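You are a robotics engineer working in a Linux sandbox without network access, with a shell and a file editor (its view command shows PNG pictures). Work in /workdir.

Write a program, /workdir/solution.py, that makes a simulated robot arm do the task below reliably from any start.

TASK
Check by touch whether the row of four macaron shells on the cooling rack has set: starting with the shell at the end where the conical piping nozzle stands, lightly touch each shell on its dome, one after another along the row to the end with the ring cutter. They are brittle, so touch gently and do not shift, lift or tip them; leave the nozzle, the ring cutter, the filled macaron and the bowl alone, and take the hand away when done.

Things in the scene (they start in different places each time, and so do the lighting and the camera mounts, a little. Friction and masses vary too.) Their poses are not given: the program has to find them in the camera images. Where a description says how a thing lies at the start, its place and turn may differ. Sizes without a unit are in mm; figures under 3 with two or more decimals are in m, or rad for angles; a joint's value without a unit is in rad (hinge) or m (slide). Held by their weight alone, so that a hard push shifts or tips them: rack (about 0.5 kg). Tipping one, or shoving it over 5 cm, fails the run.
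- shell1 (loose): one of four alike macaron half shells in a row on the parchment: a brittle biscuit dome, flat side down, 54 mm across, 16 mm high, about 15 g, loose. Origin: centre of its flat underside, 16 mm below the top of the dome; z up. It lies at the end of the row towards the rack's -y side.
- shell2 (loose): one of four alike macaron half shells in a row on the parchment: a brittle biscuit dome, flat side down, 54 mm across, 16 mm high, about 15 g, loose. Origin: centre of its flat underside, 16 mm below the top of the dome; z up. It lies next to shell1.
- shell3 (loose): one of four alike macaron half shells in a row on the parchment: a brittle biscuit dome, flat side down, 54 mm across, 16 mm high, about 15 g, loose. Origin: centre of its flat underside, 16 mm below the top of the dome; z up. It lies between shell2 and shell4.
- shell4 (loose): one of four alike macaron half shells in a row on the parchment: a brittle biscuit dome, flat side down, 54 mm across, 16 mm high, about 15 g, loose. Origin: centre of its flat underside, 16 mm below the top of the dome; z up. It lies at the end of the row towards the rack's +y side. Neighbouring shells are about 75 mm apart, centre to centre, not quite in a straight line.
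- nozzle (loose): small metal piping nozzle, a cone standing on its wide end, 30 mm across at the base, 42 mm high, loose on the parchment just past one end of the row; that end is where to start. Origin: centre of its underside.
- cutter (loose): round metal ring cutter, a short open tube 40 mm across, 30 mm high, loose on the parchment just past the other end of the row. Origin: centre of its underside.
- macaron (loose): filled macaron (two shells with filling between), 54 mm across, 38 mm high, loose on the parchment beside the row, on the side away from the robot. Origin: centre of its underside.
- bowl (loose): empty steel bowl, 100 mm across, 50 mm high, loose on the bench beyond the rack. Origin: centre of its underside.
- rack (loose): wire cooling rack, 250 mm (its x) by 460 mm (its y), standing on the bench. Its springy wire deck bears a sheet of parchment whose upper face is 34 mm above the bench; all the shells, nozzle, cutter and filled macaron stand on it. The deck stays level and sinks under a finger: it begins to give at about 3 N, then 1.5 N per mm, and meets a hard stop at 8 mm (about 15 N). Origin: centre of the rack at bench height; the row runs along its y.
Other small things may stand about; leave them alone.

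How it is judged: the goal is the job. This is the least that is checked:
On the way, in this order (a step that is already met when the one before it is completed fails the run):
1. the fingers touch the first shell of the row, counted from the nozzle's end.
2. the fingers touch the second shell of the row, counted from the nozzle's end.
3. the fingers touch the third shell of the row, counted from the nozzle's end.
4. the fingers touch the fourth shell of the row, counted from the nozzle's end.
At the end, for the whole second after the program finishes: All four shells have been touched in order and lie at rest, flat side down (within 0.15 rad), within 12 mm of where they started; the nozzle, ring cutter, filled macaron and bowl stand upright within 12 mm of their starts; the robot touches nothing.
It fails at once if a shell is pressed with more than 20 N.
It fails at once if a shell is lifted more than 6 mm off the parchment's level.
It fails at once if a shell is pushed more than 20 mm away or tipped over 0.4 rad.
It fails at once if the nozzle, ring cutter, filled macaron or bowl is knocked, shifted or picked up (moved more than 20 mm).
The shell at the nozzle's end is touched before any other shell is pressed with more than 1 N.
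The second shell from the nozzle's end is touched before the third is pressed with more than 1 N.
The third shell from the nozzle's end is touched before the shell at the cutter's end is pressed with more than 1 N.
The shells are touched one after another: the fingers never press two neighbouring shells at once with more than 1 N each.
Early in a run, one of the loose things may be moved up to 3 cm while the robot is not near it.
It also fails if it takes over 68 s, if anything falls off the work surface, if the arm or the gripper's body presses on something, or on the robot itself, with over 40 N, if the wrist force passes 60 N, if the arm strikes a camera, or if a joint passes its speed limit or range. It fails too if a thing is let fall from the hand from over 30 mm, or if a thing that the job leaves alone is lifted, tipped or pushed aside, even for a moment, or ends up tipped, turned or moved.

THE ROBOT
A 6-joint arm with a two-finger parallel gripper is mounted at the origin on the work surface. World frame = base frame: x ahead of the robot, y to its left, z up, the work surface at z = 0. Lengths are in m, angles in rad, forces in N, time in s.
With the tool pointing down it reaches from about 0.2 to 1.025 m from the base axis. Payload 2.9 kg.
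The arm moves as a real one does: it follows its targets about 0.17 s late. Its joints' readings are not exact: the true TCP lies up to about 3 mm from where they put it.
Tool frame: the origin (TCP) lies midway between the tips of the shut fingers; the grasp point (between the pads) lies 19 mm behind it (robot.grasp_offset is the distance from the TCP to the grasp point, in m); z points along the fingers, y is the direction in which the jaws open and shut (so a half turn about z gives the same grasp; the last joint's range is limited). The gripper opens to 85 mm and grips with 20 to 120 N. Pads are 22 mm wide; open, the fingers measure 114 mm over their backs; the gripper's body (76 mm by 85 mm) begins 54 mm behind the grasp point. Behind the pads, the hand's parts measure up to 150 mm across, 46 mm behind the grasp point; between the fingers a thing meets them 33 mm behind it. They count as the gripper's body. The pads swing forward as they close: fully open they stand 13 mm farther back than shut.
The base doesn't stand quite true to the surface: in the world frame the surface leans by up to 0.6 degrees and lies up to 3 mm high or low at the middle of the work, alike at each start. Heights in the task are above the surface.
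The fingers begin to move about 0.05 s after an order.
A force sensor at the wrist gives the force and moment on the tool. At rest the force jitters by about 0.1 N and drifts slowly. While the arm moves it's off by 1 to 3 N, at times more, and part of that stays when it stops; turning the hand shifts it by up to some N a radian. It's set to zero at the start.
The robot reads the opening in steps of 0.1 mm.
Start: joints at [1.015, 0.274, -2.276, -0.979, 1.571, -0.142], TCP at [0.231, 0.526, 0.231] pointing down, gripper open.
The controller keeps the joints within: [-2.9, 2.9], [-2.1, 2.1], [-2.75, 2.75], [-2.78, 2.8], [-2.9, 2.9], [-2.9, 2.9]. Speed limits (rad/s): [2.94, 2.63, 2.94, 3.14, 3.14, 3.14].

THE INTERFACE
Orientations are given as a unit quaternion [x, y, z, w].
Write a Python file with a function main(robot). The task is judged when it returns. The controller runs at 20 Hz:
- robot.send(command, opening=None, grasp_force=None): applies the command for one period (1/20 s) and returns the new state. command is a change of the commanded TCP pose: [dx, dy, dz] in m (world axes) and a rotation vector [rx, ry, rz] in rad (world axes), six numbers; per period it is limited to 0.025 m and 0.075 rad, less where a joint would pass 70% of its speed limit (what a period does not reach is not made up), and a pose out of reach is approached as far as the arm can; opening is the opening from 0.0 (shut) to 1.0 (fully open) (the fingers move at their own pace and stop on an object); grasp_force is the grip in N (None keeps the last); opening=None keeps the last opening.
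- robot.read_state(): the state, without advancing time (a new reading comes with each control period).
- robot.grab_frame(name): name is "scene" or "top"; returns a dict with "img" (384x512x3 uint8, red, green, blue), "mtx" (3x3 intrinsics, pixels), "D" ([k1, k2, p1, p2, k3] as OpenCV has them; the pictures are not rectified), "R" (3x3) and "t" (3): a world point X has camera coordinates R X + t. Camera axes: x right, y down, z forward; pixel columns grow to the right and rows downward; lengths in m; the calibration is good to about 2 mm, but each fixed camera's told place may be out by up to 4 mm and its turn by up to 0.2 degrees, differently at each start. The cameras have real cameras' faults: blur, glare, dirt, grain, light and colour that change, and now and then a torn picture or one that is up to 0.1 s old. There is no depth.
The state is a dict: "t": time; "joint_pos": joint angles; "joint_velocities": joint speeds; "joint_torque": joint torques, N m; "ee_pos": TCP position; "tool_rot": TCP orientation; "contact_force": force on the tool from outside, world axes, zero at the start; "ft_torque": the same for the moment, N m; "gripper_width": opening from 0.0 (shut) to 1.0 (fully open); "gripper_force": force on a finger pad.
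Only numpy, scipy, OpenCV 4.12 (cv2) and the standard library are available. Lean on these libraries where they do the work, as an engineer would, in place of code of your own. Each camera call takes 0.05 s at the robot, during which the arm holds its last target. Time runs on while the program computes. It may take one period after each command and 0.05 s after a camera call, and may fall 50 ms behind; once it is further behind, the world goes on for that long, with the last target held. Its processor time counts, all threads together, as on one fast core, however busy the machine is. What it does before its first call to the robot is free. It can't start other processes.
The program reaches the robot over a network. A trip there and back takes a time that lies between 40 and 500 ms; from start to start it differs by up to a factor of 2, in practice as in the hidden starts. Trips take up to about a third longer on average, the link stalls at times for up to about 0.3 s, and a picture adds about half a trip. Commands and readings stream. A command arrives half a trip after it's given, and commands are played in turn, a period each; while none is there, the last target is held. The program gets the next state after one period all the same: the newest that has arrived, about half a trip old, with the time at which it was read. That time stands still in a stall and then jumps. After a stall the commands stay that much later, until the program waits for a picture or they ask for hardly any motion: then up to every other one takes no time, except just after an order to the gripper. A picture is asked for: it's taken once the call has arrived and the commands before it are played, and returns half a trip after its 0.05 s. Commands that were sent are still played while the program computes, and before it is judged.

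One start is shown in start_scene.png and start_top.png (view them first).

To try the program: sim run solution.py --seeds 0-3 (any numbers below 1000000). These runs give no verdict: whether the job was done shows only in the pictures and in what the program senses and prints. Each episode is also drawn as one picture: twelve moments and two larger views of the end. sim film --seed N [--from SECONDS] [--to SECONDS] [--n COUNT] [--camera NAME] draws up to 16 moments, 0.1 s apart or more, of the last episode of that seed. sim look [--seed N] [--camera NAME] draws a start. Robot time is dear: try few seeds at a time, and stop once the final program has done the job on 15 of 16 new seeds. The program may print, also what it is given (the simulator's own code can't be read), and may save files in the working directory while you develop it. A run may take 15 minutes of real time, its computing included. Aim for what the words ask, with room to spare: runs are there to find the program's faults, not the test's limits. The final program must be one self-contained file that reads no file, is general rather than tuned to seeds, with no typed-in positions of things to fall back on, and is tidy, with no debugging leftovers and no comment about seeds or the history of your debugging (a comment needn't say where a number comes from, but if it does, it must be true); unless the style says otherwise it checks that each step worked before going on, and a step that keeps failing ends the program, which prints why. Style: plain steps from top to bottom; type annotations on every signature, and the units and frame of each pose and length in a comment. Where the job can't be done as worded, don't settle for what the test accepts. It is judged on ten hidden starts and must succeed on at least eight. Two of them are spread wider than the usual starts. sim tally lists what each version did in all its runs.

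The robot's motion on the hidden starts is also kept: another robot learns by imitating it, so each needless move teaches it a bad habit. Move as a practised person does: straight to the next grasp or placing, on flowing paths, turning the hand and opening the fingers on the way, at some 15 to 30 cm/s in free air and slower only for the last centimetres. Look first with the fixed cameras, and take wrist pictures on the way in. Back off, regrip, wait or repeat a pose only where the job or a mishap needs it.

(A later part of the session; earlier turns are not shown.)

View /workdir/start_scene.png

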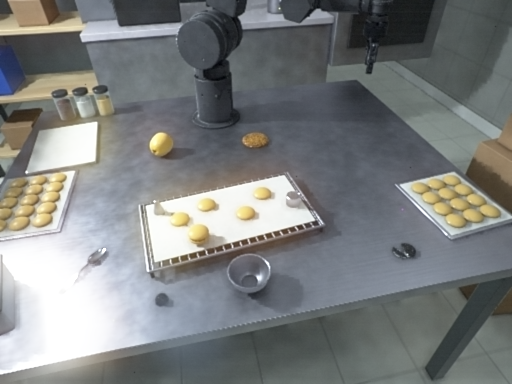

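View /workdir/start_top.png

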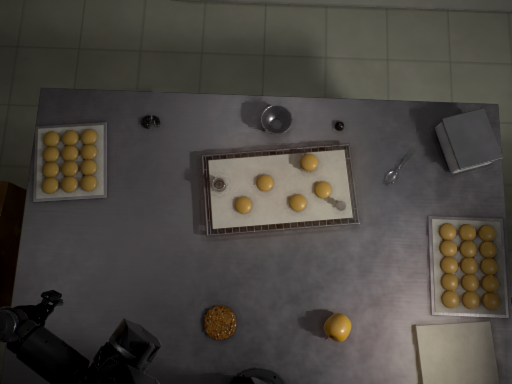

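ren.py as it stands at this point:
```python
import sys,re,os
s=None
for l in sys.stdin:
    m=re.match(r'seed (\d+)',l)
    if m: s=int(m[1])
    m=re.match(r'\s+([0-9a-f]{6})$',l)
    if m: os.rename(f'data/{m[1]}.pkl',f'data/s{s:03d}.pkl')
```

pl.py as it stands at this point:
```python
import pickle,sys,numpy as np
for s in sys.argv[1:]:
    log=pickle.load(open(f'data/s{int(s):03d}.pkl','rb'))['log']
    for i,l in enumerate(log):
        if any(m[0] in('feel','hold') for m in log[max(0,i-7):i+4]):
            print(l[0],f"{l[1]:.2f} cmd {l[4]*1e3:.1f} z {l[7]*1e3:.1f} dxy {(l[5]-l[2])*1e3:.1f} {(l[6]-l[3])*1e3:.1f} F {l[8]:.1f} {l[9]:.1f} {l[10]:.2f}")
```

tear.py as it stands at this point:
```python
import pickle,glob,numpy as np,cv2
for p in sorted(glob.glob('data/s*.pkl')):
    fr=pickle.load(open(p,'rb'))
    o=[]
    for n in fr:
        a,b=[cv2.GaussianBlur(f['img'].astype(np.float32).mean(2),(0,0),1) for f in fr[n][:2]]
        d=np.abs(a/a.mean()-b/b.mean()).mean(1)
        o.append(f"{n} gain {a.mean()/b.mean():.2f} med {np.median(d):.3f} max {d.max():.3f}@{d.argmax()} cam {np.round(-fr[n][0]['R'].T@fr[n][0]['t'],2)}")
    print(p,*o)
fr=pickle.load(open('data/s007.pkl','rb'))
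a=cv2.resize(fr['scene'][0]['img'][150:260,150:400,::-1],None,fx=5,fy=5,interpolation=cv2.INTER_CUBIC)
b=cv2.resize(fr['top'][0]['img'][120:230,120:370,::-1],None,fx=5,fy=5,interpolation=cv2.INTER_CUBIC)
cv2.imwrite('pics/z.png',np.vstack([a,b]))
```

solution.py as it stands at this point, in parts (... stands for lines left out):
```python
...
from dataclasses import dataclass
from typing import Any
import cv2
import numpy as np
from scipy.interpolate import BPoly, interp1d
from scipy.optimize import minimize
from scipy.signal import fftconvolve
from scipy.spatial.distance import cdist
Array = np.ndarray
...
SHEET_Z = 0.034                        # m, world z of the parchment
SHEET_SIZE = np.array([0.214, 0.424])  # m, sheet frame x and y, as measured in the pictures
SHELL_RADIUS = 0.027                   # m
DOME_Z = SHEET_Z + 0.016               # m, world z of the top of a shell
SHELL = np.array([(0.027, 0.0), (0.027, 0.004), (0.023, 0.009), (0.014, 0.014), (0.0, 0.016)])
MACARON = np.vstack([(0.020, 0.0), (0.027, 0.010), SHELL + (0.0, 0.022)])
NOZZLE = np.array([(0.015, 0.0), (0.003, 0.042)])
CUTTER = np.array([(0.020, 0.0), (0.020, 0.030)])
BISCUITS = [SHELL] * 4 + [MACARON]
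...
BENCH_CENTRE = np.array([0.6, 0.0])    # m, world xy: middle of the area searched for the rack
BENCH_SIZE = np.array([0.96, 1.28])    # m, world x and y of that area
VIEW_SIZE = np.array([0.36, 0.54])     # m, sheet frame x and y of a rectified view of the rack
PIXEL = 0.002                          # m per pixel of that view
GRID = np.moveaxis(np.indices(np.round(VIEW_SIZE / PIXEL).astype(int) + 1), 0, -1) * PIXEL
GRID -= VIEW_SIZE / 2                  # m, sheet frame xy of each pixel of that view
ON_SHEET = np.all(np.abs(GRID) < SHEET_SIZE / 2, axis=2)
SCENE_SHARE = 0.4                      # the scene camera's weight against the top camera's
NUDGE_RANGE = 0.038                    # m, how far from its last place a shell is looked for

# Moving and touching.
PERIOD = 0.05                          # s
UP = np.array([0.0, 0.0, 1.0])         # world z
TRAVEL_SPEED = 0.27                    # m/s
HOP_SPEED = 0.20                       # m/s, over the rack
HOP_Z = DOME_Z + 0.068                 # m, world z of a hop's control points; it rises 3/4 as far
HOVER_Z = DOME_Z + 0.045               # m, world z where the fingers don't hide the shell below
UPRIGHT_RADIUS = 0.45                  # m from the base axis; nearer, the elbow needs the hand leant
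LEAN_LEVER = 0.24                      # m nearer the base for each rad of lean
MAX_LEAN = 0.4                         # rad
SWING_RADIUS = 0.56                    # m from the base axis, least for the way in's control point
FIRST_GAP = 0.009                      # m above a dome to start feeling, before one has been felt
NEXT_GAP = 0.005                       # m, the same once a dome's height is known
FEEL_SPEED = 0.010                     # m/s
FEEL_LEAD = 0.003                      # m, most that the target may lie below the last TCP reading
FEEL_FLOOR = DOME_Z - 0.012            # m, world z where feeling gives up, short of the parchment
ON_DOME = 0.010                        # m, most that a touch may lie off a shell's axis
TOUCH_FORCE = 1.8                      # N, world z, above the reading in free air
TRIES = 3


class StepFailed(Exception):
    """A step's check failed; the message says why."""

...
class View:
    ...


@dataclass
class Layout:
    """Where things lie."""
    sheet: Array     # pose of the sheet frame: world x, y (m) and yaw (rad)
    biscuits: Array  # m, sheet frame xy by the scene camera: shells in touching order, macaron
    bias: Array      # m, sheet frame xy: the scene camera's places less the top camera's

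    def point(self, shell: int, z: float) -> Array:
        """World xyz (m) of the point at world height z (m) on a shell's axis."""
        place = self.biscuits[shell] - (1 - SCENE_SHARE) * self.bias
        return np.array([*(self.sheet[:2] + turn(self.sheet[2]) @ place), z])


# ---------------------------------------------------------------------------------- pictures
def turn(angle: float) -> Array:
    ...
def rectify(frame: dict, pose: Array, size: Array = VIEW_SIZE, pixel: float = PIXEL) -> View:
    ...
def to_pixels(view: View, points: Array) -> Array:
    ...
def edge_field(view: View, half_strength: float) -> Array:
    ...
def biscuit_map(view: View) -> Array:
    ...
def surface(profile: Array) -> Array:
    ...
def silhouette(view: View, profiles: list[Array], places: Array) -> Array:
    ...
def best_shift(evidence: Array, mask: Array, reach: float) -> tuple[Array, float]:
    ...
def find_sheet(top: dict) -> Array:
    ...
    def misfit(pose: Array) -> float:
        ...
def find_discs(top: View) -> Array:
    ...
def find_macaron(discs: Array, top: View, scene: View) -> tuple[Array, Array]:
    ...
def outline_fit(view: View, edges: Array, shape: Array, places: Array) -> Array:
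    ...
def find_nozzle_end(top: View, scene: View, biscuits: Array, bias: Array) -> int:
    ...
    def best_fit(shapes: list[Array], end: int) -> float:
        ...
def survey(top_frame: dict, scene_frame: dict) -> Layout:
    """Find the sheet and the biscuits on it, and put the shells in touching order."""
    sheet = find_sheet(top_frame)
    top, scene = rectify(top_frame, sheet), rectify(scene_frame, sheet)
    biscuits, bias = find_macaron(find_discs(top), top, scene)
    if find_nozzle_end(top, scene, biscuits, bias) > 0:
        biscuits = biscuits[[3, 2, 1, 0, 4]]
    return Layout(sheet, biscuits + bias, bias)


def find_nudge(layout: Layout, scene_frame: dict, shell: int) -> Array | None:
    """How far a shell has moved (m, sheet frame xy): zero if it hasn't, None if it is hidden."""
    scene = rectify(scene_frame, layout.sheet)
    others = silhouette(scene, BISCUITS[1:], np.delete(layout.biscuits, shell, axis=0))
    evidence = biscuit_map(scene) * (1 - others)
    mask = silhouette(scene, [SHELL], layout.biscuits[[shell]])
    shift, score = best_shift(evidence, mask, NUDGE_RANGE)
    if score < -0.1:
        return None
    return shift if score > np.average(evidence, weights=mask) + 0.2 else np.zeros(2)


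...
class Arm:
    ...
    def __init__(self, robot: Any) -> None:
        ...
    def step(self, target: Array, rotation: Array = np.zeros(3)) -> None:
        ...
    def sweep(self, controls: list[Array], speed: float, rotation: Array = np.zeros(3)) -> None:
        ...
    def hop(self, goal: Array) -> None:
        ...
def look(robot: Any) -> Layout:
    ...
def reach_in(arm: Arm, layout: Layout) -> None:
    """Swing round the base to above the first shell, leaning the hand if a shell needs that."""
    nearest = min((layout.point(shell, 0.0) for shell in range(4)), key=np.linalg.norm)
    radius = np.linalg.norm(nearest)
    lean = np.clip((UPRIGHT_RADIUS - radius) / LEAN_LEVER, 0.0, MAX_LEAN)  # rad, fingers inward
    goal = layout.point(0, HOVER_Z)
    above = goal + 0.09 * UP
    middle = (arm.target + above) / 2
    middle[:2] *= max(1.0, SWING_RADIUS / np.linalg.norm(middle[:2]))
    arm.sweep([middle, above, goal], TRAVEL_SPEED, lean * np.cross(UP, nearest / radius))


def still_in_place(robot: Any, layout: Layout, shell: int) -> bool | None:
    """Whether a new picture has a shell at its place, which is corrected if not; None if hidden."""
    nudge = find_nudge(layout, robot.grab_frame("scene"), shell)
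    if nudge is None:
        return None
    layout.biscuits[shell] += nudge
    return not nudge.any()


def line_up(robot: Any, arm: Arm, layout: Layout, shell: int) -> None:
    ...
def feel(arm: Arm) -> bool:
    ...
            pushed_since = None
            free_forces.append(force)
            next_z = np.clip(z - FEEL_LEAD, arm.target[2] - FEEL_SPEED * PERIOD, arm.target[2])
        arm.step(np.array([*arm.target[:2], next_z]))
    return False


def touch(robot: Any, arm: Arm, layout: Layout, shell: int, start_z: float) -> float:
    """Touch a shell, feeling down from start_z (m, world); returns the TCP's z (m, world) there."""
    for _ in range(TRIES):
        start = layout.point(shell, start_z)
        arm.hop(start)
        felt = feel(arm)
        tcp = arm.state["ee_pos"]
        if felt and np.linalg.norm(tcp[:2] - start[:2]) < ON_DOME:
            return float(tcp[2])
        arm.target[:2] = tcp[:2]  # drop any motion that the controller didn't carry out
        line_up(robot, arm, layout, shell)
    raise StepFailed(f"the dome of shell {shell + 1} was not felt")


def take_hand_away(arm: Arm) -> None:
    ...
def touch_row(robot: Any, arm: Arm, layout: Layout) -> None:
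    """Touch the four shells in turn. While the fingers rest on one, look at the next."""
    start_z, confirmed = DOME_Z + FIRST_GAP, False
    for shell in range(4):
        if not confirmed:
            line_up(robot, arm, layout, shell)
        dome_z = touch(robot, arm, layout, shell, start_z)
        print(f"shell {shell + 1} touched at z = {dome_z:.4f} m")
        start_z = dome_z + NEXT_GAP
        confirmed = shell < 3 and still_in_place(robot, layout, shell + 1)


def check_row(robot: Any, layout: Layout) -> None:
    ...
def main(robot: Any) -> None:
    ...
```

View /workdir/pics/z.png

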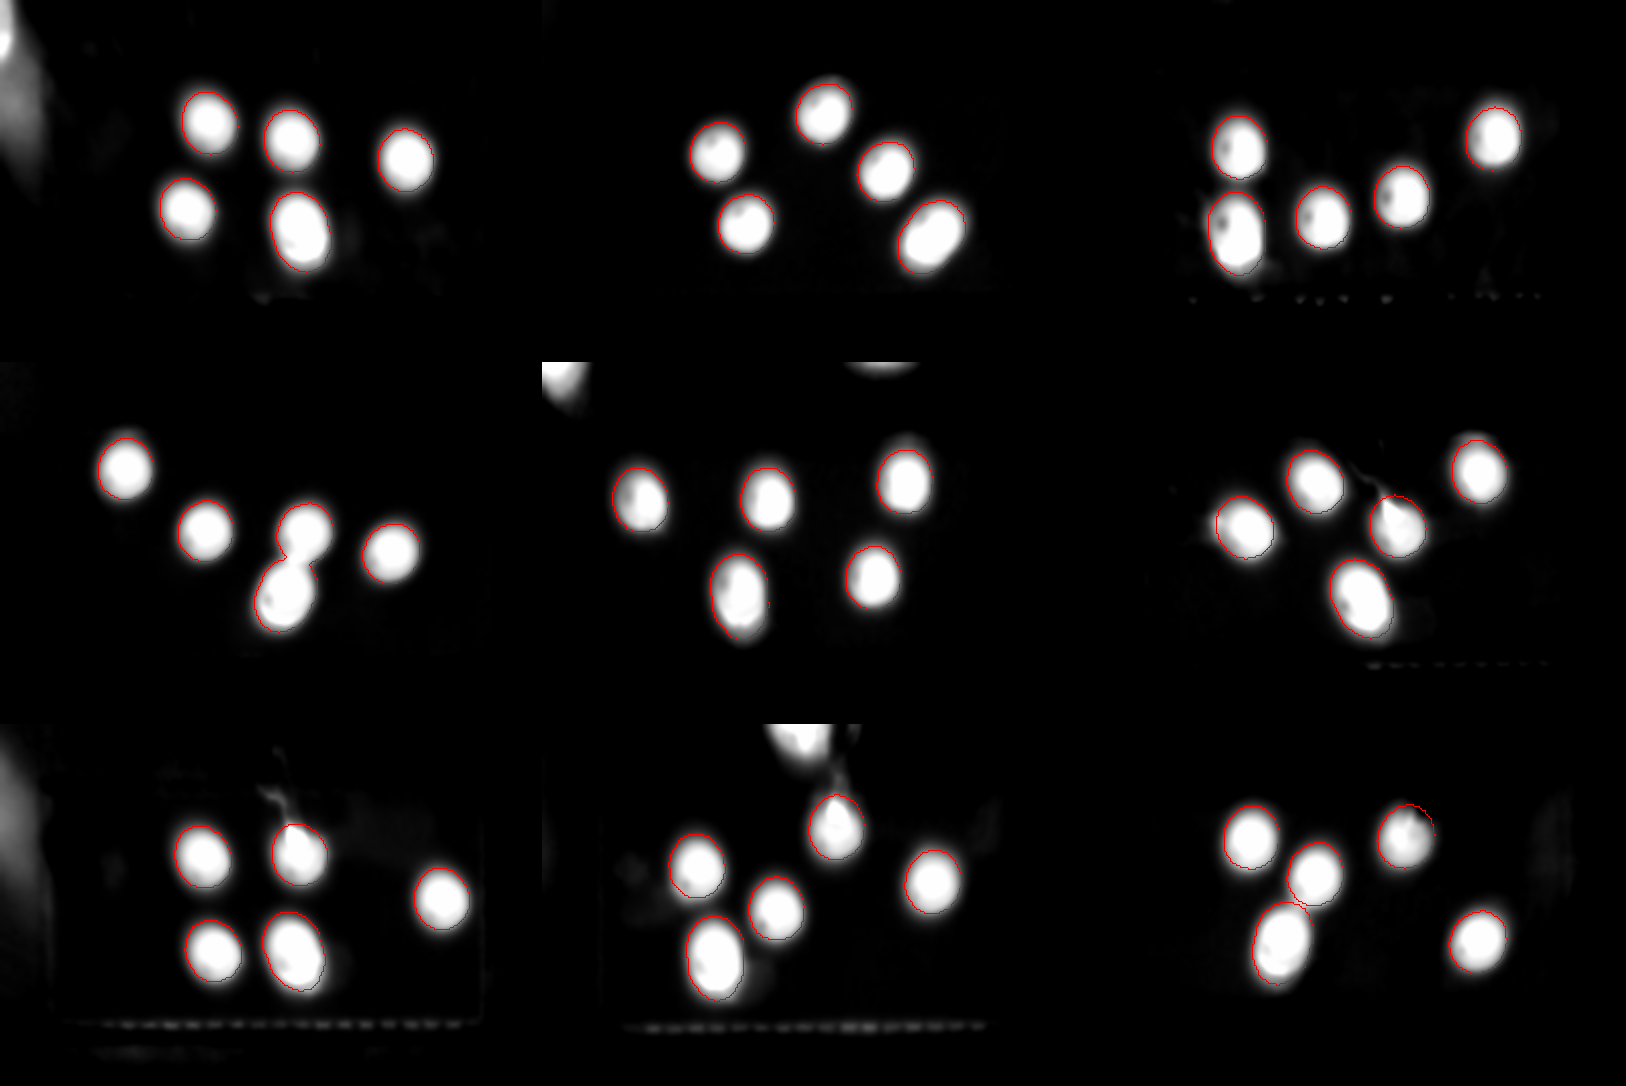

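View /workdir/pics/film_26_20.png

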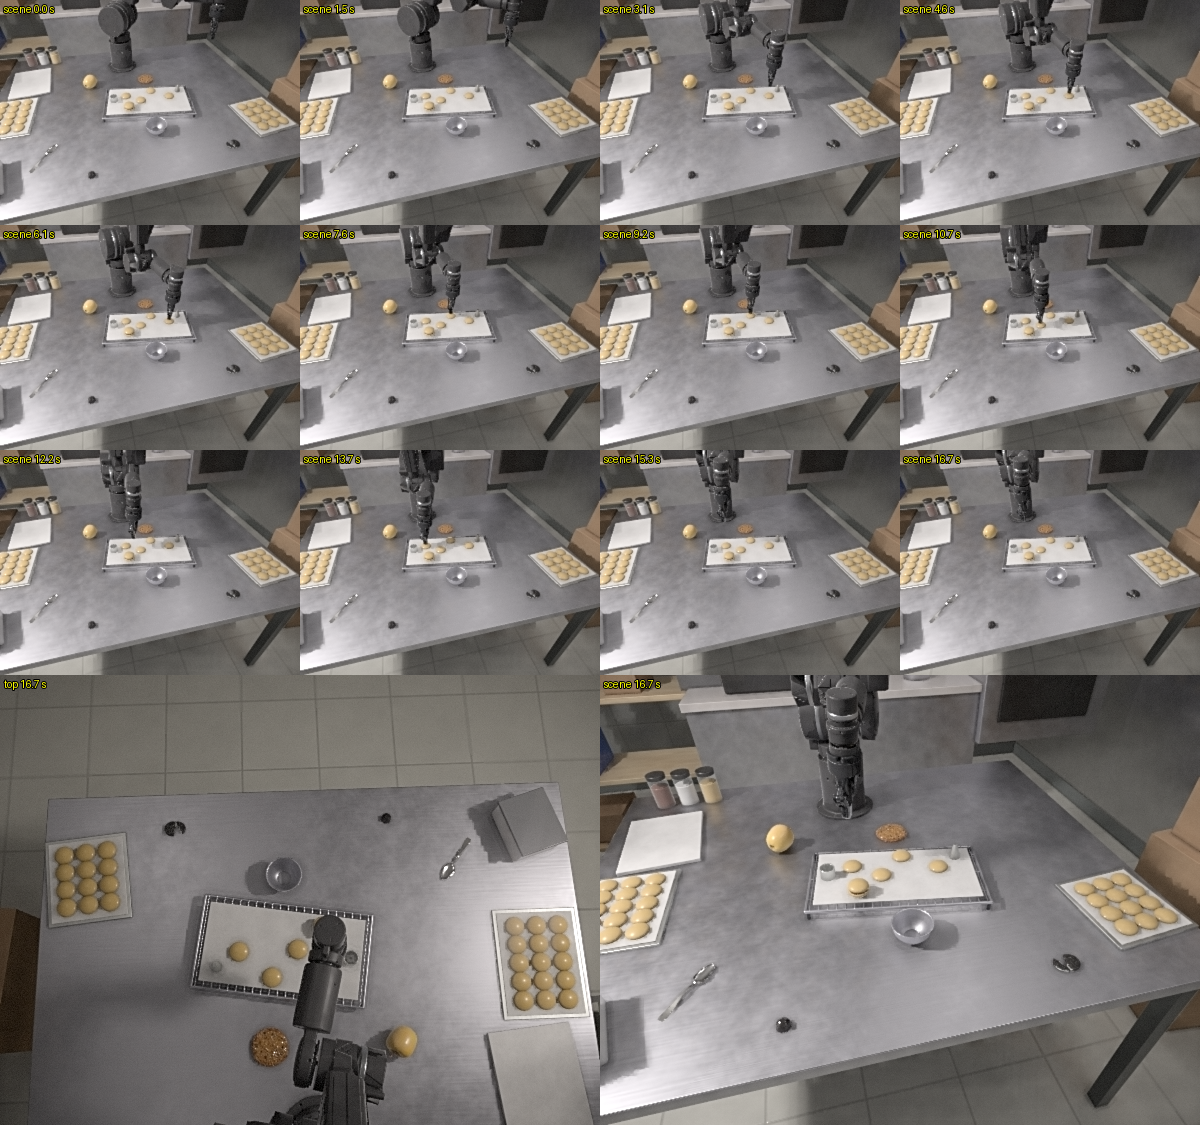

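```bash
cd /workdir; python3 - <<'E'
s=open('solution.py').read()
s=s.replace('''    if score < -0.1:
        return None
    return shift if score > np.average(evidence, weights=mask) + 0.2 else np.zeros(2)
''','''    if score < -0.25:
        return None
    fits_better = score > np.average(evidence, weights=mask) + 0.05
    return shift if fits_better and np.linalg.norm(shift) > SAME_PLACE else np.zeros(2)
''')
s=s.replace('''looked for

''','''looked for
SAME_PLACE = 0.007                     # m, a shell seen this near its last place has not moved

''',1)
a=s.index("def still_in_place");b=s.index("def feel")
s=s[:a]+'''def follow_shell(robot: Any, layout: Layout, shell: int) -> str:
    """Update a shell's place from a new picture; returns "in place", "moved" or "hidden"."""
    nudge = find_nudge(layout, robot.grab_frame("scene"), shell)
    if nudge is None:
        return "hidden"
    if not nudge.any():
        return "in place"
    print(f"shell {shell + 1} has moved by {np.linalg.norm(nudge):.3f} m")
    layout.biscuits[shell] += nudge
    return "moved"


def line_up(robot: Any, arm: Arm, layout: Layout, shell: int) -> None:
    """Hover over a shell, following it if it has moved, until a picture confirms its place.

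    If glare keeps it hidden, its last place stands and the touch will tell whether it is there.
    """
    sightings = []
    for _ in range(2 * TRIES):
        arm.hop(layout.point(shell, HOVER_Z))
        sightings.append(follow_shell(robot, layout, shell))
        if "in place" in sightings or sightings.count("hidden") == 2:
            return
    raise StepFailed(f"shell {shell + 1} shows in a new place in every picture")


'''+s[b:]
s=s.replace('still_in_place(robot, layout, shell + 1)','follow_shell(robot, layout, shell + 1) == "in place"')
open('solution.py','w').write(s)
E
python3 off.py; cat > an.py <<'E'
import pickle,sys,numpy as np,solution as V
for s in sys.argv[1:]:
    fr=pickle.load(open(f'data/s{int(s):03d}.pkl','rb'));L=V.survey(fr['top'][0],fr['scene'][0]);log=fr['log']
    A=np.array([l[1:] for l in log]);out=[]
    def raw(f,i):
        sc=V.rectify(f,L.sheet);o=V.silhouette(sc,V.BISCUITS[1:],np.delete(L.biscuits,i,0));e=V.biscuit_map(sc)*(1-o);m=V.silhouette(sc,[V.SHELL],L.biscuits[[i]]);sh,c=V.best_shift(e,m,.038);return sh,c
    mid=[raw(f,i) for i,f in enumerate(fr['scene'][1:5])]
    end=[np.linalg.norm(raw(fr['scene'][-1],i)[0]-raw(fr['scene'][0],i)[0]) for i in range(4)]
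    c=[f['i']-1 for f in fr['scene'][2:5]]
    print(s,'pics',len(fr['scene']),'bias',np.round(L.bias*1e3),'looks',[(round(np.linalg.norm(a)*1e3),round(b,2)) for a,b in mid],'end shift',np.round(np.array(end)*1e3,1),'xyerr',np.round(np.linalg.norm(A[c,1:3]-A[c,4:6],axis=1)*1e3,1),'Fz',np.round(A[c,9],1),'q3min',A[:,12].min().round(2),'ygaps',np.round(np.abs(np.diff(L.biscuits[:4,1]))*1e3))
E
python3 an.py 18 19 20; python3 pl.py 19 | head -120
```

```text
[(np.float64(0.001), np.float64(0.36), np.float64(-0.3)), (np.float64(0.003), np.float64(0.36), np.float64(-0.25)), (np.float64(0.008), np.float64(0.36), np.float64(-0.35)), (np.float64(0.011), np.float64(0.39), np.float64(-0.25)), (np.float64(0.013), np.float64(0.36), np.float64(-0.4))]
0 hidden 0 flagged 0.0 max err 0.0
0.004 hidden 1 flagged 0.0 max err 0.004
0.007 hidden 0 flagged 0.65 max err 0.007
0.01 hidden 0 flagged 0.98 max err 0.01
0.02 hidden 1 flagged 0.99 max err 0.006
0.03 hidden 0 flagged 1.0 max err 0.0041
18 pics 6 bias [4. 3.] looks [(2, 0.58), (1, 0.58), (3, 0.55), (3, 0.6)] end shift [1.  1.1 1.9 1.4] xyerr [0.4 1.  0.7] Fz [3.5 4.5 3.8] q3min -2.69 ygaps [81. 82. 70.]
19 pics 6 bias [-3. -5.] looks [(0, 0.6), (0, 0.57), (3, 0.57), (1, 0.47)] end shift [1.1 2.  0.  1. ] xyerr [0.5 1.  0.4] Fz [4.1 4.4 4. ] q3min -2.58 ygaps [142.  86.  10.]
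20 pics 6 bias [0. 3.] looks [(1, 0.55), (1, 0.57), (3, 0.56), (4, 0.6)] end shift [1.4 1.6 1.4 2. ] xyerr [0.6 0.4 0.3] Fz [4.3 4.1 3.6] q3min -2.7 ygaps [96. 60. 79.]
move 4.24 cmd 70.6 z 91.3 dxy 0.9 0.9 F 0.0 0.4 0.52
move 4.29 cmd 66.9 z 87.8 dxy 0.8 0.9 F -0.0 0.7 0.01
move 4.34 cmd 63.8 z 83.5 dxy 0.6 0.8 F 0.0 0.4 0.51
feel 4.35 cmd 61.6 z 82.8 dxy 0.5 0.8 F -0.1 0.4 0.28
feel 4.45 cmd 60.1 z 73.4 dxy -0.0 0.6 F 0.0 1.2 0.58
feel 4.50 cmd 59.4 z 69.0 dxy -0.3 0.3 F 0.5 1.0 -0.53
feel 4.54 cmd 59.1 z 65.8 dxy -0.5 0.2 F -0.0 0.7 -0.33
feel 4.59 cmd 59.0 z 63.1 dxy -0.7 0.0 F 0.0 0.7 -0.20
feel 4.65 cmd 59.0 z 61.0 dxy -0.5 0.0 F 0.4 0.3 -0.47
feel 4.70 cmd 58.5 z 60.1 dxy -0.4 0.1 F 0.3 0.1 -0.53
feel 4.74 cmd 58.0 z 59.6 dxy -0.2 0.1 F 0.2 0.2 -0.02
feel 4.79 cmd 57.5 z 59.5 dxy 0.0 0.1 F 0.1 0.1 -0.31
feel 4.85 cmd 57.0 z 59.7 dxy 0.3 0.1 F -0.2 0.2 -0.28
feel 4.89 cmd 56.7 z 59.8 dxy 0.4 0.1 F -0.0 0.1 0.03
feel 4.95 cmd 56.7 z 59.8 dxy 0.6 0.2 F 0.0 -0.1 -0.06
feel 5.00 cmd 56.7 z 59.4 dxy 0.7 0.1 F 0.1 0.1 -0.30
feel 5.05 cmd 56.4 z 58.8 dxy 0.6 0.1 F 0.4 0.1 -0.27
feel 5.10 cmd 55.9 z 58.2 dxy 0.4 0.1 F 0.0 0.4 -0.40
feel 5.15 cmd 55.4 z 57.6 dxy 0.3 0.1 F 0.2 0.2 -0.27
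feel 5.20 cmd 54.9 z 57.2 dxy 0.2 0.1 F 0.2 0.3 -0.06
feel 5.25 cmd 54.4 z 57.0 dxy 0.2 0.1 F 0.3 0.5 0.15
feel 5.30 cmd 54.0 z 56.9 dxy 0.3 0.1 F 0.2 0.4 0.11
feel 5.35 cmd 53.8 z 56.6 dxy 0.3 0.1 F 0.3 0.4 0.19
feel 5.39 cmd 53.6 z 56.2 dxy 0.4 0.1 F 0.5 0.3 0.06
feel 5.45 cmd 53.2 z 55.7 dxy 0.3 0.1 F 0.2 0.4 0.08
feel 5.50 cmd 52.7 z 55.1 dxy 0.3 0.1 F 0.2 0.3 -0.38
feel 5.55 cmd 52.2 z 54.6 dxy 0.2 0.1 F -0.1 0.4 -0.55
feel 5.60 cmd 51.7 z 54.2 dxy 0.2 0.1 F 0.1 0.3 -0.41
feel 5.65 cmd 51.2 z 53.9 dxy 0.2 0.1 F -0.0 0.1 -0.29
feel 5.70 cmd 50.9 z 53.6 dxy 0.2 0.1 F 0.2 0.2 -0.23
feel 5.74 cmd 50.6 z 53.4 dxy 0.3 0.1 F 0.2 -0.0 -0.49
feel 5.80 cmd 50.3 z 52.9 dxy 0.3 0.1 F -0.2 0.0 -0.09
feel 5.85 cmd 49.9 z 52.4 dxy 0.3 0.1 F -0.2 0.2 0.19
feel 5.90 cmd 49.4 z 51.8 dxy 0.2 0.1 F -0.4 0.4 -0.03
feel 5.95 cmd 48.9 z 51.4 dxy 0.2 0.1 F -0.3 -0.0 -0.06
feel 6.00 cmd 48.4 z 51.0 dxy 0.2 0.1 F -0.3 -0.0 -0.49
feel 6.05 cmd 48.0 z 50.7 dxy 0.2 0.1 F -0.3 -0.2 -0.46
feel 6.10 cmd 47.7 z 50.3 dxy 0.2 0.1 F -0.1 0.0 -0.52
feel 6.14 cmd 47.3 z 50.0 dxy 0.3 0.1 F 0.0 0.0 -0.54
feel 6.20 cmd 47.0 z 49.5 dxy 0.3 0.1 F 0.0 -0.0 -0.43
feel 6.25 cmd 46.5 z 49.0 dxy 0.2 0.1 F 0.1 0.0 -0.29
feel 6.30 cmd 46.0 z 48.5 dxy 0.2 0.1 F -0.1 0.1 -0.42
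feel 6.35 cmd 45.5 z 48.1 dxy 0.2 0.1 F 0.0 0.1 0.06
feel 6.39 cmd 45.1 z 47.8 dxy 0.2 0.1 F 0.3 -0.1 -0.16
feel 6.44 cmd 44.8 z 47.5 dxy 0.2 0.1 F 0.1 0.2 -0.07
feel 6.50 cmd 44.5 z 47.1 dxy 0.3 0.1 F -0.3 0.3 2.63
feel 6.54 cmd 47.1 z 46.9 dxy 0.4 0.1 F -0.7 0.3 3.46
feel 6.58 cmd 46.8 z 46.6 dxy 0.5 0.1 F -0.8 0.4 4.10
feel 6.83 cmd 47.0 z 45.7 dxy 0.5 0.1 F 0.4 0.6 4.62
feel 6.87 cmd 47.6 z 45.8 dxy 0.5 0.1 F 0.5 0.7 4.70
feel 6.92 cmd 49.3 z 45.7 dxy 0.5 0.2 F 0.5 0.6 4.54
feel 6.97 cmd 52.3 z 45.7 dxy 0.7 0.4 F 0.5 0.6 4.65
move 7.02 cmd 57.1 z 45.7 dxy 1.2 0.9 F 0.5 0.7 4.84
move 7.08 cmd 63.3 z 45.4 dxy 2.1 2.2 F 1.1 0.2 4.85
move 7.12 cmd 70.4 z 45.6 dxy 4.3 4.7 F 0.5 0.4 3.66
move 7.17 cmd 77.5 z 47.3 dxy 8.0 8.5 F -0.5 0.3 -0.42
move 7.22 cmd 83.8 z 52.1 dxy 13.4 13.4 F 0.5 0.5 -1.72
move 7.27 cmd 89.1 z 57.2 dxy 19.1 18.9 F 1.2 -0.0 -1.38
move 7.32 cmd 93.3 z 64.5 dxy 23.9 23.7 F 0.5 0.7 -1.55
move 7.97 cmd 67.9 z 99.8 dxy 26.7 24.4 F 0.1 -0.3 0.00
move 8.03 cmd 61.8 z 97.8 dxy 23.1 19.8 F 0.2 -0.3 1.51
move 8.07 cmd 57.1 z 94.5 dxy 19.5 15.8 F -0.4 -0.3 1.35
feel 8.12 cmd 54.0 z 87.9 dxy 14.2 10.4 F 0.5 0.0 1.43
feel 8.18 cmd 52.4 z 80.9 dxy 10.2 6.8 F -0.2 -0.4 0.61
feel 8.22 cmd 51.7 z 73.7 dxy 7.0 4.3 F -0.3 -0.3 -0.26
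feel 8.28 cmd 51.6 z 67.3 dxy 4.9 2.8 F -0.7 -0.1 -0.48
feel 8.32 cmd 51.6 z 62.2 dxy 3.6 2.0 F -0.8 -0.1 -0.50
feel 8.37 cmd 51.6 z 59.3 dxy 3.2 1.6 F -0.2 -0.1 -0.76
feel 8.42 cmd 51.6 z 57.1 dxy 3.0 1.3 F -0.2 0.2 -0.57
feel 8.47 cmd 51.6 z 55.7 dxy 2.8 1.2 F 0.5 0.0 -0.52
feel 8.53 cmd 51.6 z 55.1 dxy 2.5 1.1 F 0.3 0.0 -0.75
feel 8.57 cmd 51.6 z 54.8 dxy 2.1 1.0 F 0.4 0.3 -0.17
feel 8.62 cmd 51.6 z 54.7 dxy 1.8 0.9 F 0.0 0.3 -0.37
feel 8.68 cmd 51.6 z 54.4 dxy 1.5 0.8 F 0.1 0.3 0.07
feel 8.72 cmd 51.4 z 54.0 dxy 1.3 0.7 F -0.2 0.3 -0.35
feel 8.78 cmd 51.0 z 53.6 dxy 1.1 0.6 F 0.3 0.3 -0.30
feel 8.82 cmd 50.6 z 53.3 dxy 0.9 0.5 F 0.0 0.2 -0.40
feel 8.87 cmd 50.3 z 53.0 dxy 0.8 0.5 F -0.0 0.4 -0.51
feel 8.92 cmd 50.0 z 52.6 dxy 0.7 0.4 F 0.1 0.6 -0.50
feel 8.97 cmd 49.6 z 52.1 dxy 0.5 0.4 F -0.1 0.6 -0.38
feel 9.03 cmd 49.1 z 51.7 dxy 0.4 0.4 F -0.2 0.4 -0.26
feel 9.07 cmd 48.7 z 51.2 dxy 0.3 0.4 F -0.1 0.2 -0.37
feel 9.12 cmd 48.2 z 50.7 dxy 0.1 0.3 F -0.2 0.2 -0.41
feel 9.18 cmd 47.7 z 50.2 dxy -0.0 0.3 F -0.3 0.3 -0.26
feel 9.22 cmd 47.2 z 49.8 dxy -0.1 0.4 F -0.1 0.3 -0.24
feel 9.28 cmd 46.8 z 49.3 dxy -0.2 0.4 F -0.3 0.0 -0.34
feel 9.32 cmd 46.3 z 48.8 dxy -0.3 0.4 F -0.4 0.4 -0.39
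feel 9.38 cmd 45.8 z 48.3 dxy -0.5 0.4 F 0.1 0.2 -0.51
feel 9.43 cmd 45.3 z 47.7 dxy -0.6 0.4 F 0.2 0.3 -0.44
feel 9.47 cmd 44.8 z 47.3 dxy -0.7 0.4 F 0.2 0.2 -0.54
feel 9.53 cmd 44.3 z 46.8 dxy -0.7 0.4 F 0.4 0.6 2.99
feel 9.57 cmd 46.8 z 46.4 dxy -0.8 0.4 F 0.7 0.3 3.72
feel 9.62 cmd 46.4 z 46.0 dxy -0.9 0.4 F 1.0 0.4 4.39
feel 9.81 cmd 46.5 z 45.2 dxy -1.1 0.4 F 0.6 0.3 5.21
feel 9.86 cmd 47.2 z 45.2 dxy -1.1 0.4 F 0.6 0.3 5.31
feel 9.92 cmd 48.9 z 45.2 dxy -1.1 0.5 F 0.7 0.2 5.23
feel 9.97 cmd 52.0 z 45.2 dxy -1.2 0.7 F 0.7 0.3 5.20
move 10.02 cmd 56.8 z 45.2 dxy -1.5 1.3 F 0.6 0.3 5.18
move 10.07 cmd 63.2 z 45.2 dxy -2.1 2.9 F 1.2 0.3 5.39
move 10.12 cmd 70.6 z 45.1 dxy -3.7 6.0 F 0.8 0.6 4.94
move 10.17 cmd 78.1 z 46.2 dxy -6.0 10.5 F -0.1 0.5 1.51
move 10.22 cmd 84.9 z 49.1 dxy -8.5 16.1 F -1.0 0.1 -0.89
move 10.27 cmd 90.4 z 54.6 dxy -10.5 22.1 F -1.2 0.1 -1.68
move 10.32 cmd 94.7 z 61.6 dxy -12.4 27.7 F -0.3 -0.0 -0.12
move 10.86 cmd 67.7 z 99.5 dxy -9.8 30.5 F 0.3 0.3 0.26
move 10.92 cmd 61.4 z 95.1 dxy -6.8 22.8 F 0.3 -0.4 0.72
move 10.97 cmd 56.6 z 88.5 dxy -5.2 16.4 F -0.5 -1.6 -0.21
feel 11.02 cmd 53.4 z 81.5 dxy -3.3 10.6 F -0.0 -0.5 0.40
feel 11.06 cmd 51.8 z 75.3 dxy -2.2 6.8 F -0.2 -0.2 0.08
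feel 11.12 cmd 51.1 z 66.7 dxy -1.6 3.2 F -0.6 -0.6 -0.19
feel 11.17 cmd 51.0 z 60.2 dxy -1.6 1.4 F -0.3 -0.7 -0.70
feel 11.22 cmd 51.0 z 55.3 dxy -1.8 0.7 F -0.0 -0.1 -0.26
feel 11.27 cmd 51.0 z 52.2 dxy -1.9 0.5 F 0.1 0.2 -0.23
feel 11.31 cmd 50.5 z 50.9 dxy -1.8 0.5 F 0.4 0.7 -0.76
feel 11.37 cmd 50.0 z 50.6 dxy -1.4 0.4 F 0.1 0.6 -0.69
feel 11.41 cmd 49.5 z 51.0 dxy -0.9 0.3 F 0.7 0.5 -0.05
feel 11.47 cmd 49.0 z 51.5 dxy -0.4 0.1 F 0.3 0.3 -0.16
feel 11.52 cmd 48.5 z 52.0 dxy 0.1 -0.1 F -0.2 0.5 -0.21
feel 11.57 cmd 48.5 z 52.2 dxy 0.6 -0.2 F -0.0 0.2 0.08
feel 11.62 cmd 48.5 z 52.0 dxy 0.8 -0.2 F 0.0 0.2 0.24
Exception ignored on flushing sys.stdout:
BrokenPipeError: [Errno 32] Broken pipe
```

```bash
cd /workdir; python3 - <<'E'
s=open('solution.py').read()
s=s.replace("TOUCH_FORCE = 1.8","TOUCH_FORCE = 2.4")
s=s.replace('''print(f"shell {shell + 1} touched at z = {dome_z:.4f} m")''','''print(f"shell {shell + 1} touched at {layout.point(shell, dome_z).round(3)} m")''')
open('solution.py','w').write(s)
E
cat solution.py - wrap.py > dev.py <<'E'
UPRIGHT_RADIUS=0.9
_s=survey
def survey(a,b):
    L=_s(a,b); L.biscuits[0]+=(.02,.02); L.biscuits[2]+=(-.028,0.005); return L
E
sim run dev.py --seeds 23 > log.txt; cat log.txt; python3 ren.py < log.txt; python3 an.py 23; python3 - <<'E'
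import pickle,cv2,numpy as np,solution as V
fr=pickle.load(open('data/s023.pkl','rb'))
r=[cv2.resize(f['img'][110:280,130:390,::-1],None,fx=2,fy=2,interpolation=cv2.INTER_CUBIC) for f in fr['scene']]
r+=[r[0]*0]*(9-len(r))
cv2.imwrite('pics/z.png',np.vstack([np.hstack(r[k:k+3]) for k in(0,3,6)]))
for s in(18,19,20,23):
    fr=pickle.load(open(f'data/s0{s}.pkl','rb'));L=V.survey(fr['top'][0],fr['scene'][0]);o=[]
    for f in(fr['scene'][0],fr['scene'][-1]):
        sc=V.rectify(f,L.sheet);e=V.biscuit_map(sc)+1
        o.append([np.average(V.GRID.reshape(-1,2),0,(e**2*cv2.dilate(V.silhouette(sc,[p],[b]),np.ones((7,7)))).ravel()) for p,b in zip(V.BISCUITS,L.biscuits)])
    print(s,np.round((np.array(o[1])-o[0])*1e3,1).tolist())
E
```

View /workdir/pics/z.png

```text
seed 23: ran (17.13 s, 0.4 s of it while the program computed)
  peaks (forces smoothed over 0.04 s; joint_speed as a share of its limit): {'wrist_N': 5.32, 'joint_speed': 0.2}
  printed:
    shell 1 has moved by 0.030 m
    shell 1 touched at [0.438 0.295 0.052] m
    shell 2 touched at [0.419 0.183 0.051] m
    shell 3 has moved by 0.032 m
    shell 3 touched at [0.5   0.117 0.05 ] m
    shell 4 touched at [0.51  0.032 0.049] m
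    done: all four shells were touched in order and lie where they were
    7f4a94
seed 23 drawn, picture: /workdir/pics/film_27_23.png
1 run
23 pics 8 bias [-4.  1.] looks [(2, 0.53), (2, 0.57), (3, 0.62), (4, 0.63)] end shift [1.4 2.5 3.4 4. ] xyerr [2.4 0.5 0.8] Fz [-0.7  3.8  3.9] q3min -2.37 ygaps [114.  60.  84.]
18 [[-0.1, -0.4], [-1.0, -0.4], [-1.0, -0.6], [-0.8, -0.3], [0.1, -0.0]]
19 [[-0.4, -0.2], [-1.4, -1.4], [-0.6, 0.1], [-1.2, -0.1], [0.1, -0.0]]
20 [[-1.3, -0.5], [-1.7, -0.7], [-1.2, -0.3], [-2.1, 0.3], [0.0, -0.0]]
23 [[-1.2, -2.0], [-2.6, -1.1], [-3.0, -0.9], [-3.6, -0.4], [-0.4, 0.2]]
```

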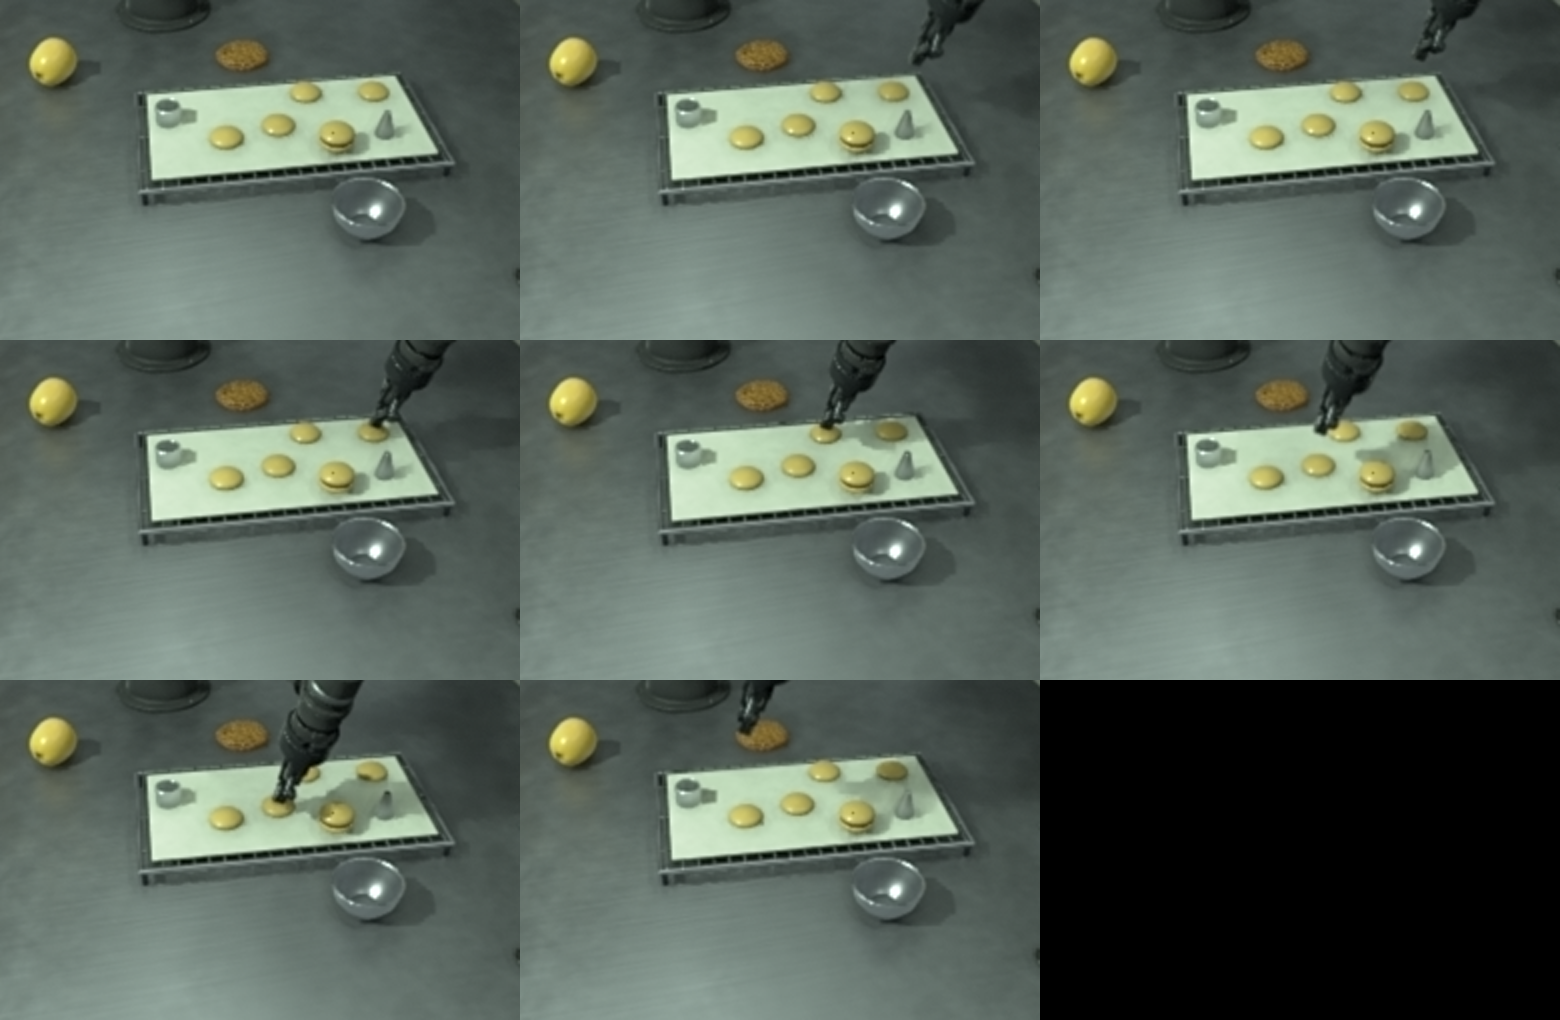

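```bash
cd /workdir; python3 - <<'E'
s=open('solution.py').read()
s=s.replace('''    bias: Array      # m, sheet frame xy: the scene camera's places less the top camera's
''','''    bias: Array      # m, sheet frame xy: the scene camera's places less the top camera's
    aim: Array       # m, world xy from a shell's axis to where the TCP goes
''')
s=s.replace('''"""World xyz (m) of the point at world height z (m) on a shell's axis."""''','''"""Where the TCP goes (m, world xyz) to stand over a shell at world height z (m)."""''')
s=s.replace("turn(self.sheet[2]) @ place), z])","turn(self.sheet[2]) @ place + self.aim), z])")
s=s.replace("biscuits + bias, bias)","biscuits + bias, bias, np.zeros(2))")
s=s.replace('''    goal = layout.point(0, HOVER_Z)
''','''    # A leaning fingertip touches with its outer edge; that edge belongs on the top of the dome.
    layout.aim = -np.interp(lean, (0.0, 0.15), (0.0, TIP_EDGE)) * nearest[:2] / radius
    goal = layout.point(0, HOVER_Z)
''')
s=s.replace('''SWING_RADIUS =''','''TIP_EDGE = 0.007                       # m from the TCP to the edge of the shut fingertips, roughly
SWING_RADIUS =''',1)
s=s.replace("most that a touch may lie off a shell's axis","most that a touch may lie from where it was aimed")
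open('solution.py','w').write(s)
E
cat solution.py - wrap.py > dev.py <<'E'
UPRIGHT_RADIUS=0.9
E
cat > sh.py <<'E'
import pickle,cv2,sys,numpy as np,solution as V
for s in sys.argv[1:]:
    fr=pickle.load(open(f'data/s0{s}.pkl','rb'));L=V.survey(fr['top'][0],fr['scene'][0]);o=[]
    for f in(fr['scene'][0],fr['scene'][-1]):
        sc=V.rectify(f,L.sheet);e=V.biscuit_map(sc)+1
        o.append([np.average(V.GRID.reshape(-1,2),0,(e**2*cv2.dilate(V.silhouette(sc,[p],[b]),np.ones((7,7)))).ravel()) for p,b in zip(V.BISCUITS,L.biscuits)])
    print(s,np.round((np.array(o[1])-o[0])*1e3,1).tolist())
E
sim run dev.py --seeds 23 > log.txt; cat log.txt; python3 ren.py < log.txt; python3 sh.py 23; python3 pl.py 23 | awk '$NF>2' | head -30
```

```text
seed 23: ran (15.58 s, 0.4 s of it while the program computed)
  peaks (forces smoothed over 0.04 s; joint_speed as a share of its limit): {'wrist_N': 5.13, 'joint_speed': 0.2}
  printed:
    shell 1 touched at [0.434 0.293 0.052] m
    shell 2 touched at [0.413 0.18  0.052] m
    shell 3 touched at [0.49  0.115 0.051] m
    shell 4 touched at [0.503 0.029 0.05 ] m
    done: all four shells were touched in order and lie where they were
    94e03a
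seed 23 drawn, picture: /workdir/pics/film_28_23.png
1 run
23 [[-1.2, -1.7], [-4.3, -2.0], [-2.6, -0.7], [-3.3, -0.2], [-0.2, 0.2]]
feel 4.48 cmd 50.6 z 53.3 dxy 0.4 0.3 F -1.0 -0.0 2.69
feel 4.53 cmd 53.3 z 52.9 dxy 0.4 0.3 F -0.8 0.0 3.13
feel 4.58 cmd 52.9 z 52.4 dxy 0.4 0.3 F -0.9 0.1 3.96
feel 4.78 cmd 53.0 z 51.9 dxy 0.3 0.3 F -0.2 0.3 4.44
feel 4.83 cmd 53.7 z 51.9 dxy 0.3 0.3 F -0.2 0.5 4.43
feel 4.88 cmd 55.4 z 51.9 dxy 0.3 0.3 F -0.2 0.3 4.50
feel 4.92 cmd 58.5 z 51.9 dxy 0.4 0.5 F -0.3 0.4 4.47
move 4.97 cmd 63.3 z 51.9 dxy 0.4 1.2 F 1.2 1.1 5.04
move 5.03 cmd 69.7 z 51.6 dxy -0.1 2.7 F 1.2 1.1 4.75
move 5.08 cmd 76.9 z 52.0 dxy -0.5 5.6 F 0.3 0.7 3.26
feel 7.33 cmd 51.0 z 51.9 dxy 0.2 0.2 F 1.0 -0.1 3.53
feel 7.38 cmd 51.9 z 51.8 dxy 0.1 0.2 F 0.9 0.2 3.57
feel 7.42 cmd 51.8 z 51.7 dxy 0.1 0.2 F 0.7 0.2 3.50
feel 7.70 cmd 51.9 z 51.6 dxy 0.2 0.2 F 0.1 -0.1 3.78
feel 7.75 cmd 52.6 z 51.6 dxy 0.2 0.2 F 0.2 -0.1 3.73
feel 7.79 cmd 54.2 z 51.6 dxy 0.1 0.2 F 0.1 -0.1 3.71
feel 7.85 cmd 57.4 z 51.6 dxy -0.0 0.4 F 0.1 -0.1 3.75
move 7.90 cmd 62.2 z 51.6 dxy -0.5 0.8 F 0.1 -0.1 3.89
move 7.95 cmd 68.6 z 51.5 dxy -2.2 1.7 F 1.4 0.5 4.24
move 8.00 cmd 76.1 z 51.4 dxy -6.1 3.3 F 1.0 0.5 3.33
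feel 9.99 cmd 48.8 z 51.5 dxy 0.6 0.0 F -1.0 0.2 2.28
feel 10.05 cmd 51.5 z 51.1 dxy 0.7 0.0 F -0.8 -0.1 2.99
feel 10.10 cmd 51.1 z 50.7 dxy 0.8 0.0 F -0.5 0.1 3.61
feel 10.29 cmd 51.2 z 50.2 dxy 0.7 0.0 F -0.2 0.2 4.07
feel 10.34 cmd 51.9 z 50.2 dxy 0.7 0.0 F -0.2 0.4 4.01
feel 10.39 cmd 53.5 z 50.2 dxy 0.7 0.1 F -0.1 0.2 4.01
feel 10.44 cmd 56.7 z 50.2 dxy 0.7 0.2 F -0.3 0.3 4.06
move 10.49 cmd 61.5 z 50.1 dxy 0.3 0.7 F 1.1 0.4 4.79
move 10.54 cmd 67.9 z 49.8 dxy -0.8 1.9 F 1.2 -0.1 4.36
move 10.59 cmd 75.5 z 50.5 dxy -2.2 4.4 F 0.7 0.3 2.59
```

```bash
cd /workdir; python3 - <<'E'
s=open('solution.py').read()
s=s.replace('''def touch(robot''','''def ease_off(arm: Arm) -> None:
    """Unload the shell slowly, because a quick lift would drag it."""
    for point in np.linspace(arm.target, arm.target + RELEASE * UP, 6)[1:]:
        arm.step(point)


def touch(robot''')
s=s.replace('''        tcp = arm.state["ee_pos"]
        if felt''','''        tcp = np.array(arm.state["ee_pos"])
        ease_off(arm)
        if felt''')
s=s.replace("TRIES = 3","RELEASE = 0.006                        # m, world z, risen slowly after a touch\nTRIES = 3")
s=s.replace("While the fingers rest on one, look at the next.","As the fingers leave one, look at the next.")
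open('solution.py','w').write(s)
E
cat solution.py - wrap.py > dev.py <<'E'
UPRIGHT_RADIUS=0.9
E
sim run dev.py --seeds 23 > log.txt; cat log.txt; python3 ren.py < log.txt; cat solution.py wrap.py > dev.py;  sim run dev.py --seeds 20 > log.txt; cat log.txt; python3 ren.py < log.txt; python3 sh.py 23 20; python3 an.py 23 20; python3 pl.py 23 | grep -A2 -E ' [2-9]\.[0-9]+$' | head -60
```

```text
seed 23: ran (16.57 s, 0.15 s of it while the program computed)
  peaks (forces smoothed over 0.04 s; joint_speed as a share of its limit): {'wrist_N': 5.12, 'joint_speed': 0.2}
  printed:
    shell 1 touched at [0.434 0.293 0.052] m
    shell 2 touched at [0.413 0.18  0.052] m
    shell 3 touched at [0.49  0.115 0.051] m
    shell 4 touched at [0.503 0.029 0.05 ] m
    done: all four shells were touched in order and lie where they were
    49b88e
seed 23 drawn, picture: /workdir/pics/film_29_23.png
1 run
seed 20: ran (17.57 s)
  peaks (forces smoothed over 0.04 s; joint_speed as a share of its limit): {'wrist_N': 5.59, 'joint_speed': 0.37}
  printed:
    shell 1 touched at [0.472 0.193 0.049] m
    shell 2 touched at [0.403 0.107 0.048] m
    shell 3 touched at [0.473 0.035 0.048] m
    shell 4 touched at [ 0.418 -0.037  0.048] m
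    done: all four shells were touched in order and lie where they were
    4b6464
seed 20 drawn, picture: /workdir/pics/film_30_20.png
1 run
23 [[-0.5, -1.1], [-2.2, -0.9], [-1.7, -0.5], [-2.3, -0.2], [-0.1, 0.0]]
20 [[-1.1, -0.6], [-0.8, -0.4], [-0.9, -0.2], [-1.2, 0.2], [-0.0, -0.0]]
23 pics 6 bias [-4.  1.] looks [(2, 0.53), (0, 0.54), (3, 0.62), (4, 0.63)] end shift [0.9 2.5 2.  2. ] xyerr [0.3 0.3 1.3] Fz [5.2 3.5 4.4] q3min -2.39 ygaps [114.  60.  84.]
20 pics 6 bias [0. 3.] looks [(1, 0.55), (1, 0.55), (3, 0.55), (4, 0.58)] end shift [0.9 1.6 1.1 0.8] xyerr [0.8 0.9 0.2] Fz [5.6 5.3 5.2] q3min -2.71 ygaps [96. 60. 79.]
feel 4.23 cmd 50.7 z 53.3 dxy 0.3 0.3 F -0.6 0.0 2.90
feel 4.28 cmd 53.3 z 52.8 dxy 0.4 0.3 F -0.9 -0.3 3.53
feel 4.33 cmd 52.9 z 52.4 dxy 0.4 0.3 F -1.1 -0.3 4.06
feel 4.38 cmd 54.1 z 52.0 dxy 0.3 0.3 F -0.5 0.1 4.23
feel 4.43 cmd 55.3 z 51.9 dxy 0.3 0.3 F -0.2 0.3 4.42
feel 4.48 cmd 56.5 z 51.9 dxy 0.3 0.3 F -0.4 0.3 4.29
feel 4.53 cmd 57.7 z 51.9 dxy 0.3 0.3 F -0.3 0.3 4.30
feel 4.58 cmd 58.9 z 51.8 dxy 0.2 0.2 F 1.2 1.0 5.17
feel 4.78 cmd 59.0 z 54.6 dxy -1.7 -0.7 F -0.7 -0.1 -0.41
feel 4.83 cmd 59.6 z 56.2 dxy -1.3 -0.5 F -0.5 0.5 -0.40
--
feel 7.33 cmd 51.2 z 52.1 dxy 0.3 0.2 F -0.0 -0.3 3.21
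feel 7.38 cmd 52.1 z 52.0 dxy 0.3 0.2 F -0.2 -0.1 3.29
feel 7.42 cmd 52.0 z 52.0 dxy 0.3 0.2 F -0.4 -0.1 3.13
feel 7.47 cmd 53.2 z 52.0 dxy 0.4 0.2 F -0.7 -0.2 3.34
feel 7.53 cmd 54.4 z 51.9 dxy 0.3 0.2 F -0.6 -0.4 3.33
feel 7.58 cmd 55.6 z 51.8 dxy 0.3 0.2 F -0.5 -0.3 3.47
feel 7.62 cmd 56.8 z 51.8 dxy 0.3 0.2 F -0.5 -0.2 3.48
feel 7.67 cmd 58.0 z 51.8 dxy 0.3 0.2 F -0.5 -0.2 3.46
feel 7.95 cmd 58.1 z 54.2 dxy -2.0 -0.5 F -0.2 0.4 -0.44
feel 8.00 cmd 58.8 z 55.7 dxy -1.6 -0.3 F -0.1 0.3 -0.08
--
feel 10.40 cmd 48.9 z 51.5 dxy 1.6 0.2 F -0.5 0.2 2.48
feel 10.45 cmd 51.5 z 51.1 dxy 1.6 0.2 F -0.8 0.4 2.98
feel 10.50 cmd 51.1 z 50.8 dxy 1.7 0.2 F -0.8 0.3 3.45
feel 10.55 cmd 52.3 z 50.5 dxy 1.7 0.2 F -0.3 0.1 3.54
feel 10.60 cmd 53.5 z 50.5 dxy 1.7 0.2 F -0.6 0.0 3.58
feel 10.65 cmd 54.7 z 50.5 dxy 1.7 0.2 F -0.7 0.0 3.72
feel 10.70 cmd 55.9 z 50.5 dxy 1.7 0.2 F -0.7 0.1 3.73
feel 10.75 cmd 57.1 z 50.3 dxy 1.3 0.1 F 0.9 0.5 4.40
feel 10.93 cmd 57.2 z 53.6 dxy -0.4 -0.1 F 0.1 0.2 -0.54
feel 10.98 cmd 57.9 z 55.3 dxy 0.0 -0.0 F 0.3 -0.1 -0.89
--
feel 13.58 cmd 48.1 z 50.6 dxy 0.3 0.3 F 0.1 -0.4 2.26
feel 13.62 cmd 50.6 z 50.4 dxy 0.3 0.3 F -0.3 -0.5 2.35
feel 13.68 cmd 50.4 z 50.0 dxy 0.3 0.3 F -0.7 -0.6 2.91
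feel 13.73 cmd 51.6 z 49.7 dxy 0.4 0.3 F -1.0 -0.3 3.36
feel 13.78 cmd 52.8 z 49.5 dxy 0.4 0.3 F -0.6 -0.4 3.43
feel 13.82 cmd 54.0 z 49.5 dxy 0.4 0.3 F -0.5 -0.4 3.50
feel 13.88 cmd 55.2 z 49.4 dxy 0.4 0.3 F -0.6 -0.4 3.72
feel 13.93 cmd 56.4 z 49.5 dxy 0.4 0.3 F -0.6 -0.4 3.70
feel 13.98 cmd 56.5 z 49.2 dxy -0.2 0.3 F 1.3 -0.1 4.34
feel 14.03 cmd 57.2 z 49.2 dxy -1.2 0.3 F 0.8 -0.2 3.66
feel 14.08 cmd 58.9 z 50.1 dxy -1.7 0.4 F 0.3 0.3 1.56
move 14.13 cmd 62.1 z 51.7 dxy -1.7 0.4 F -0.5 0.4 -0.62
```

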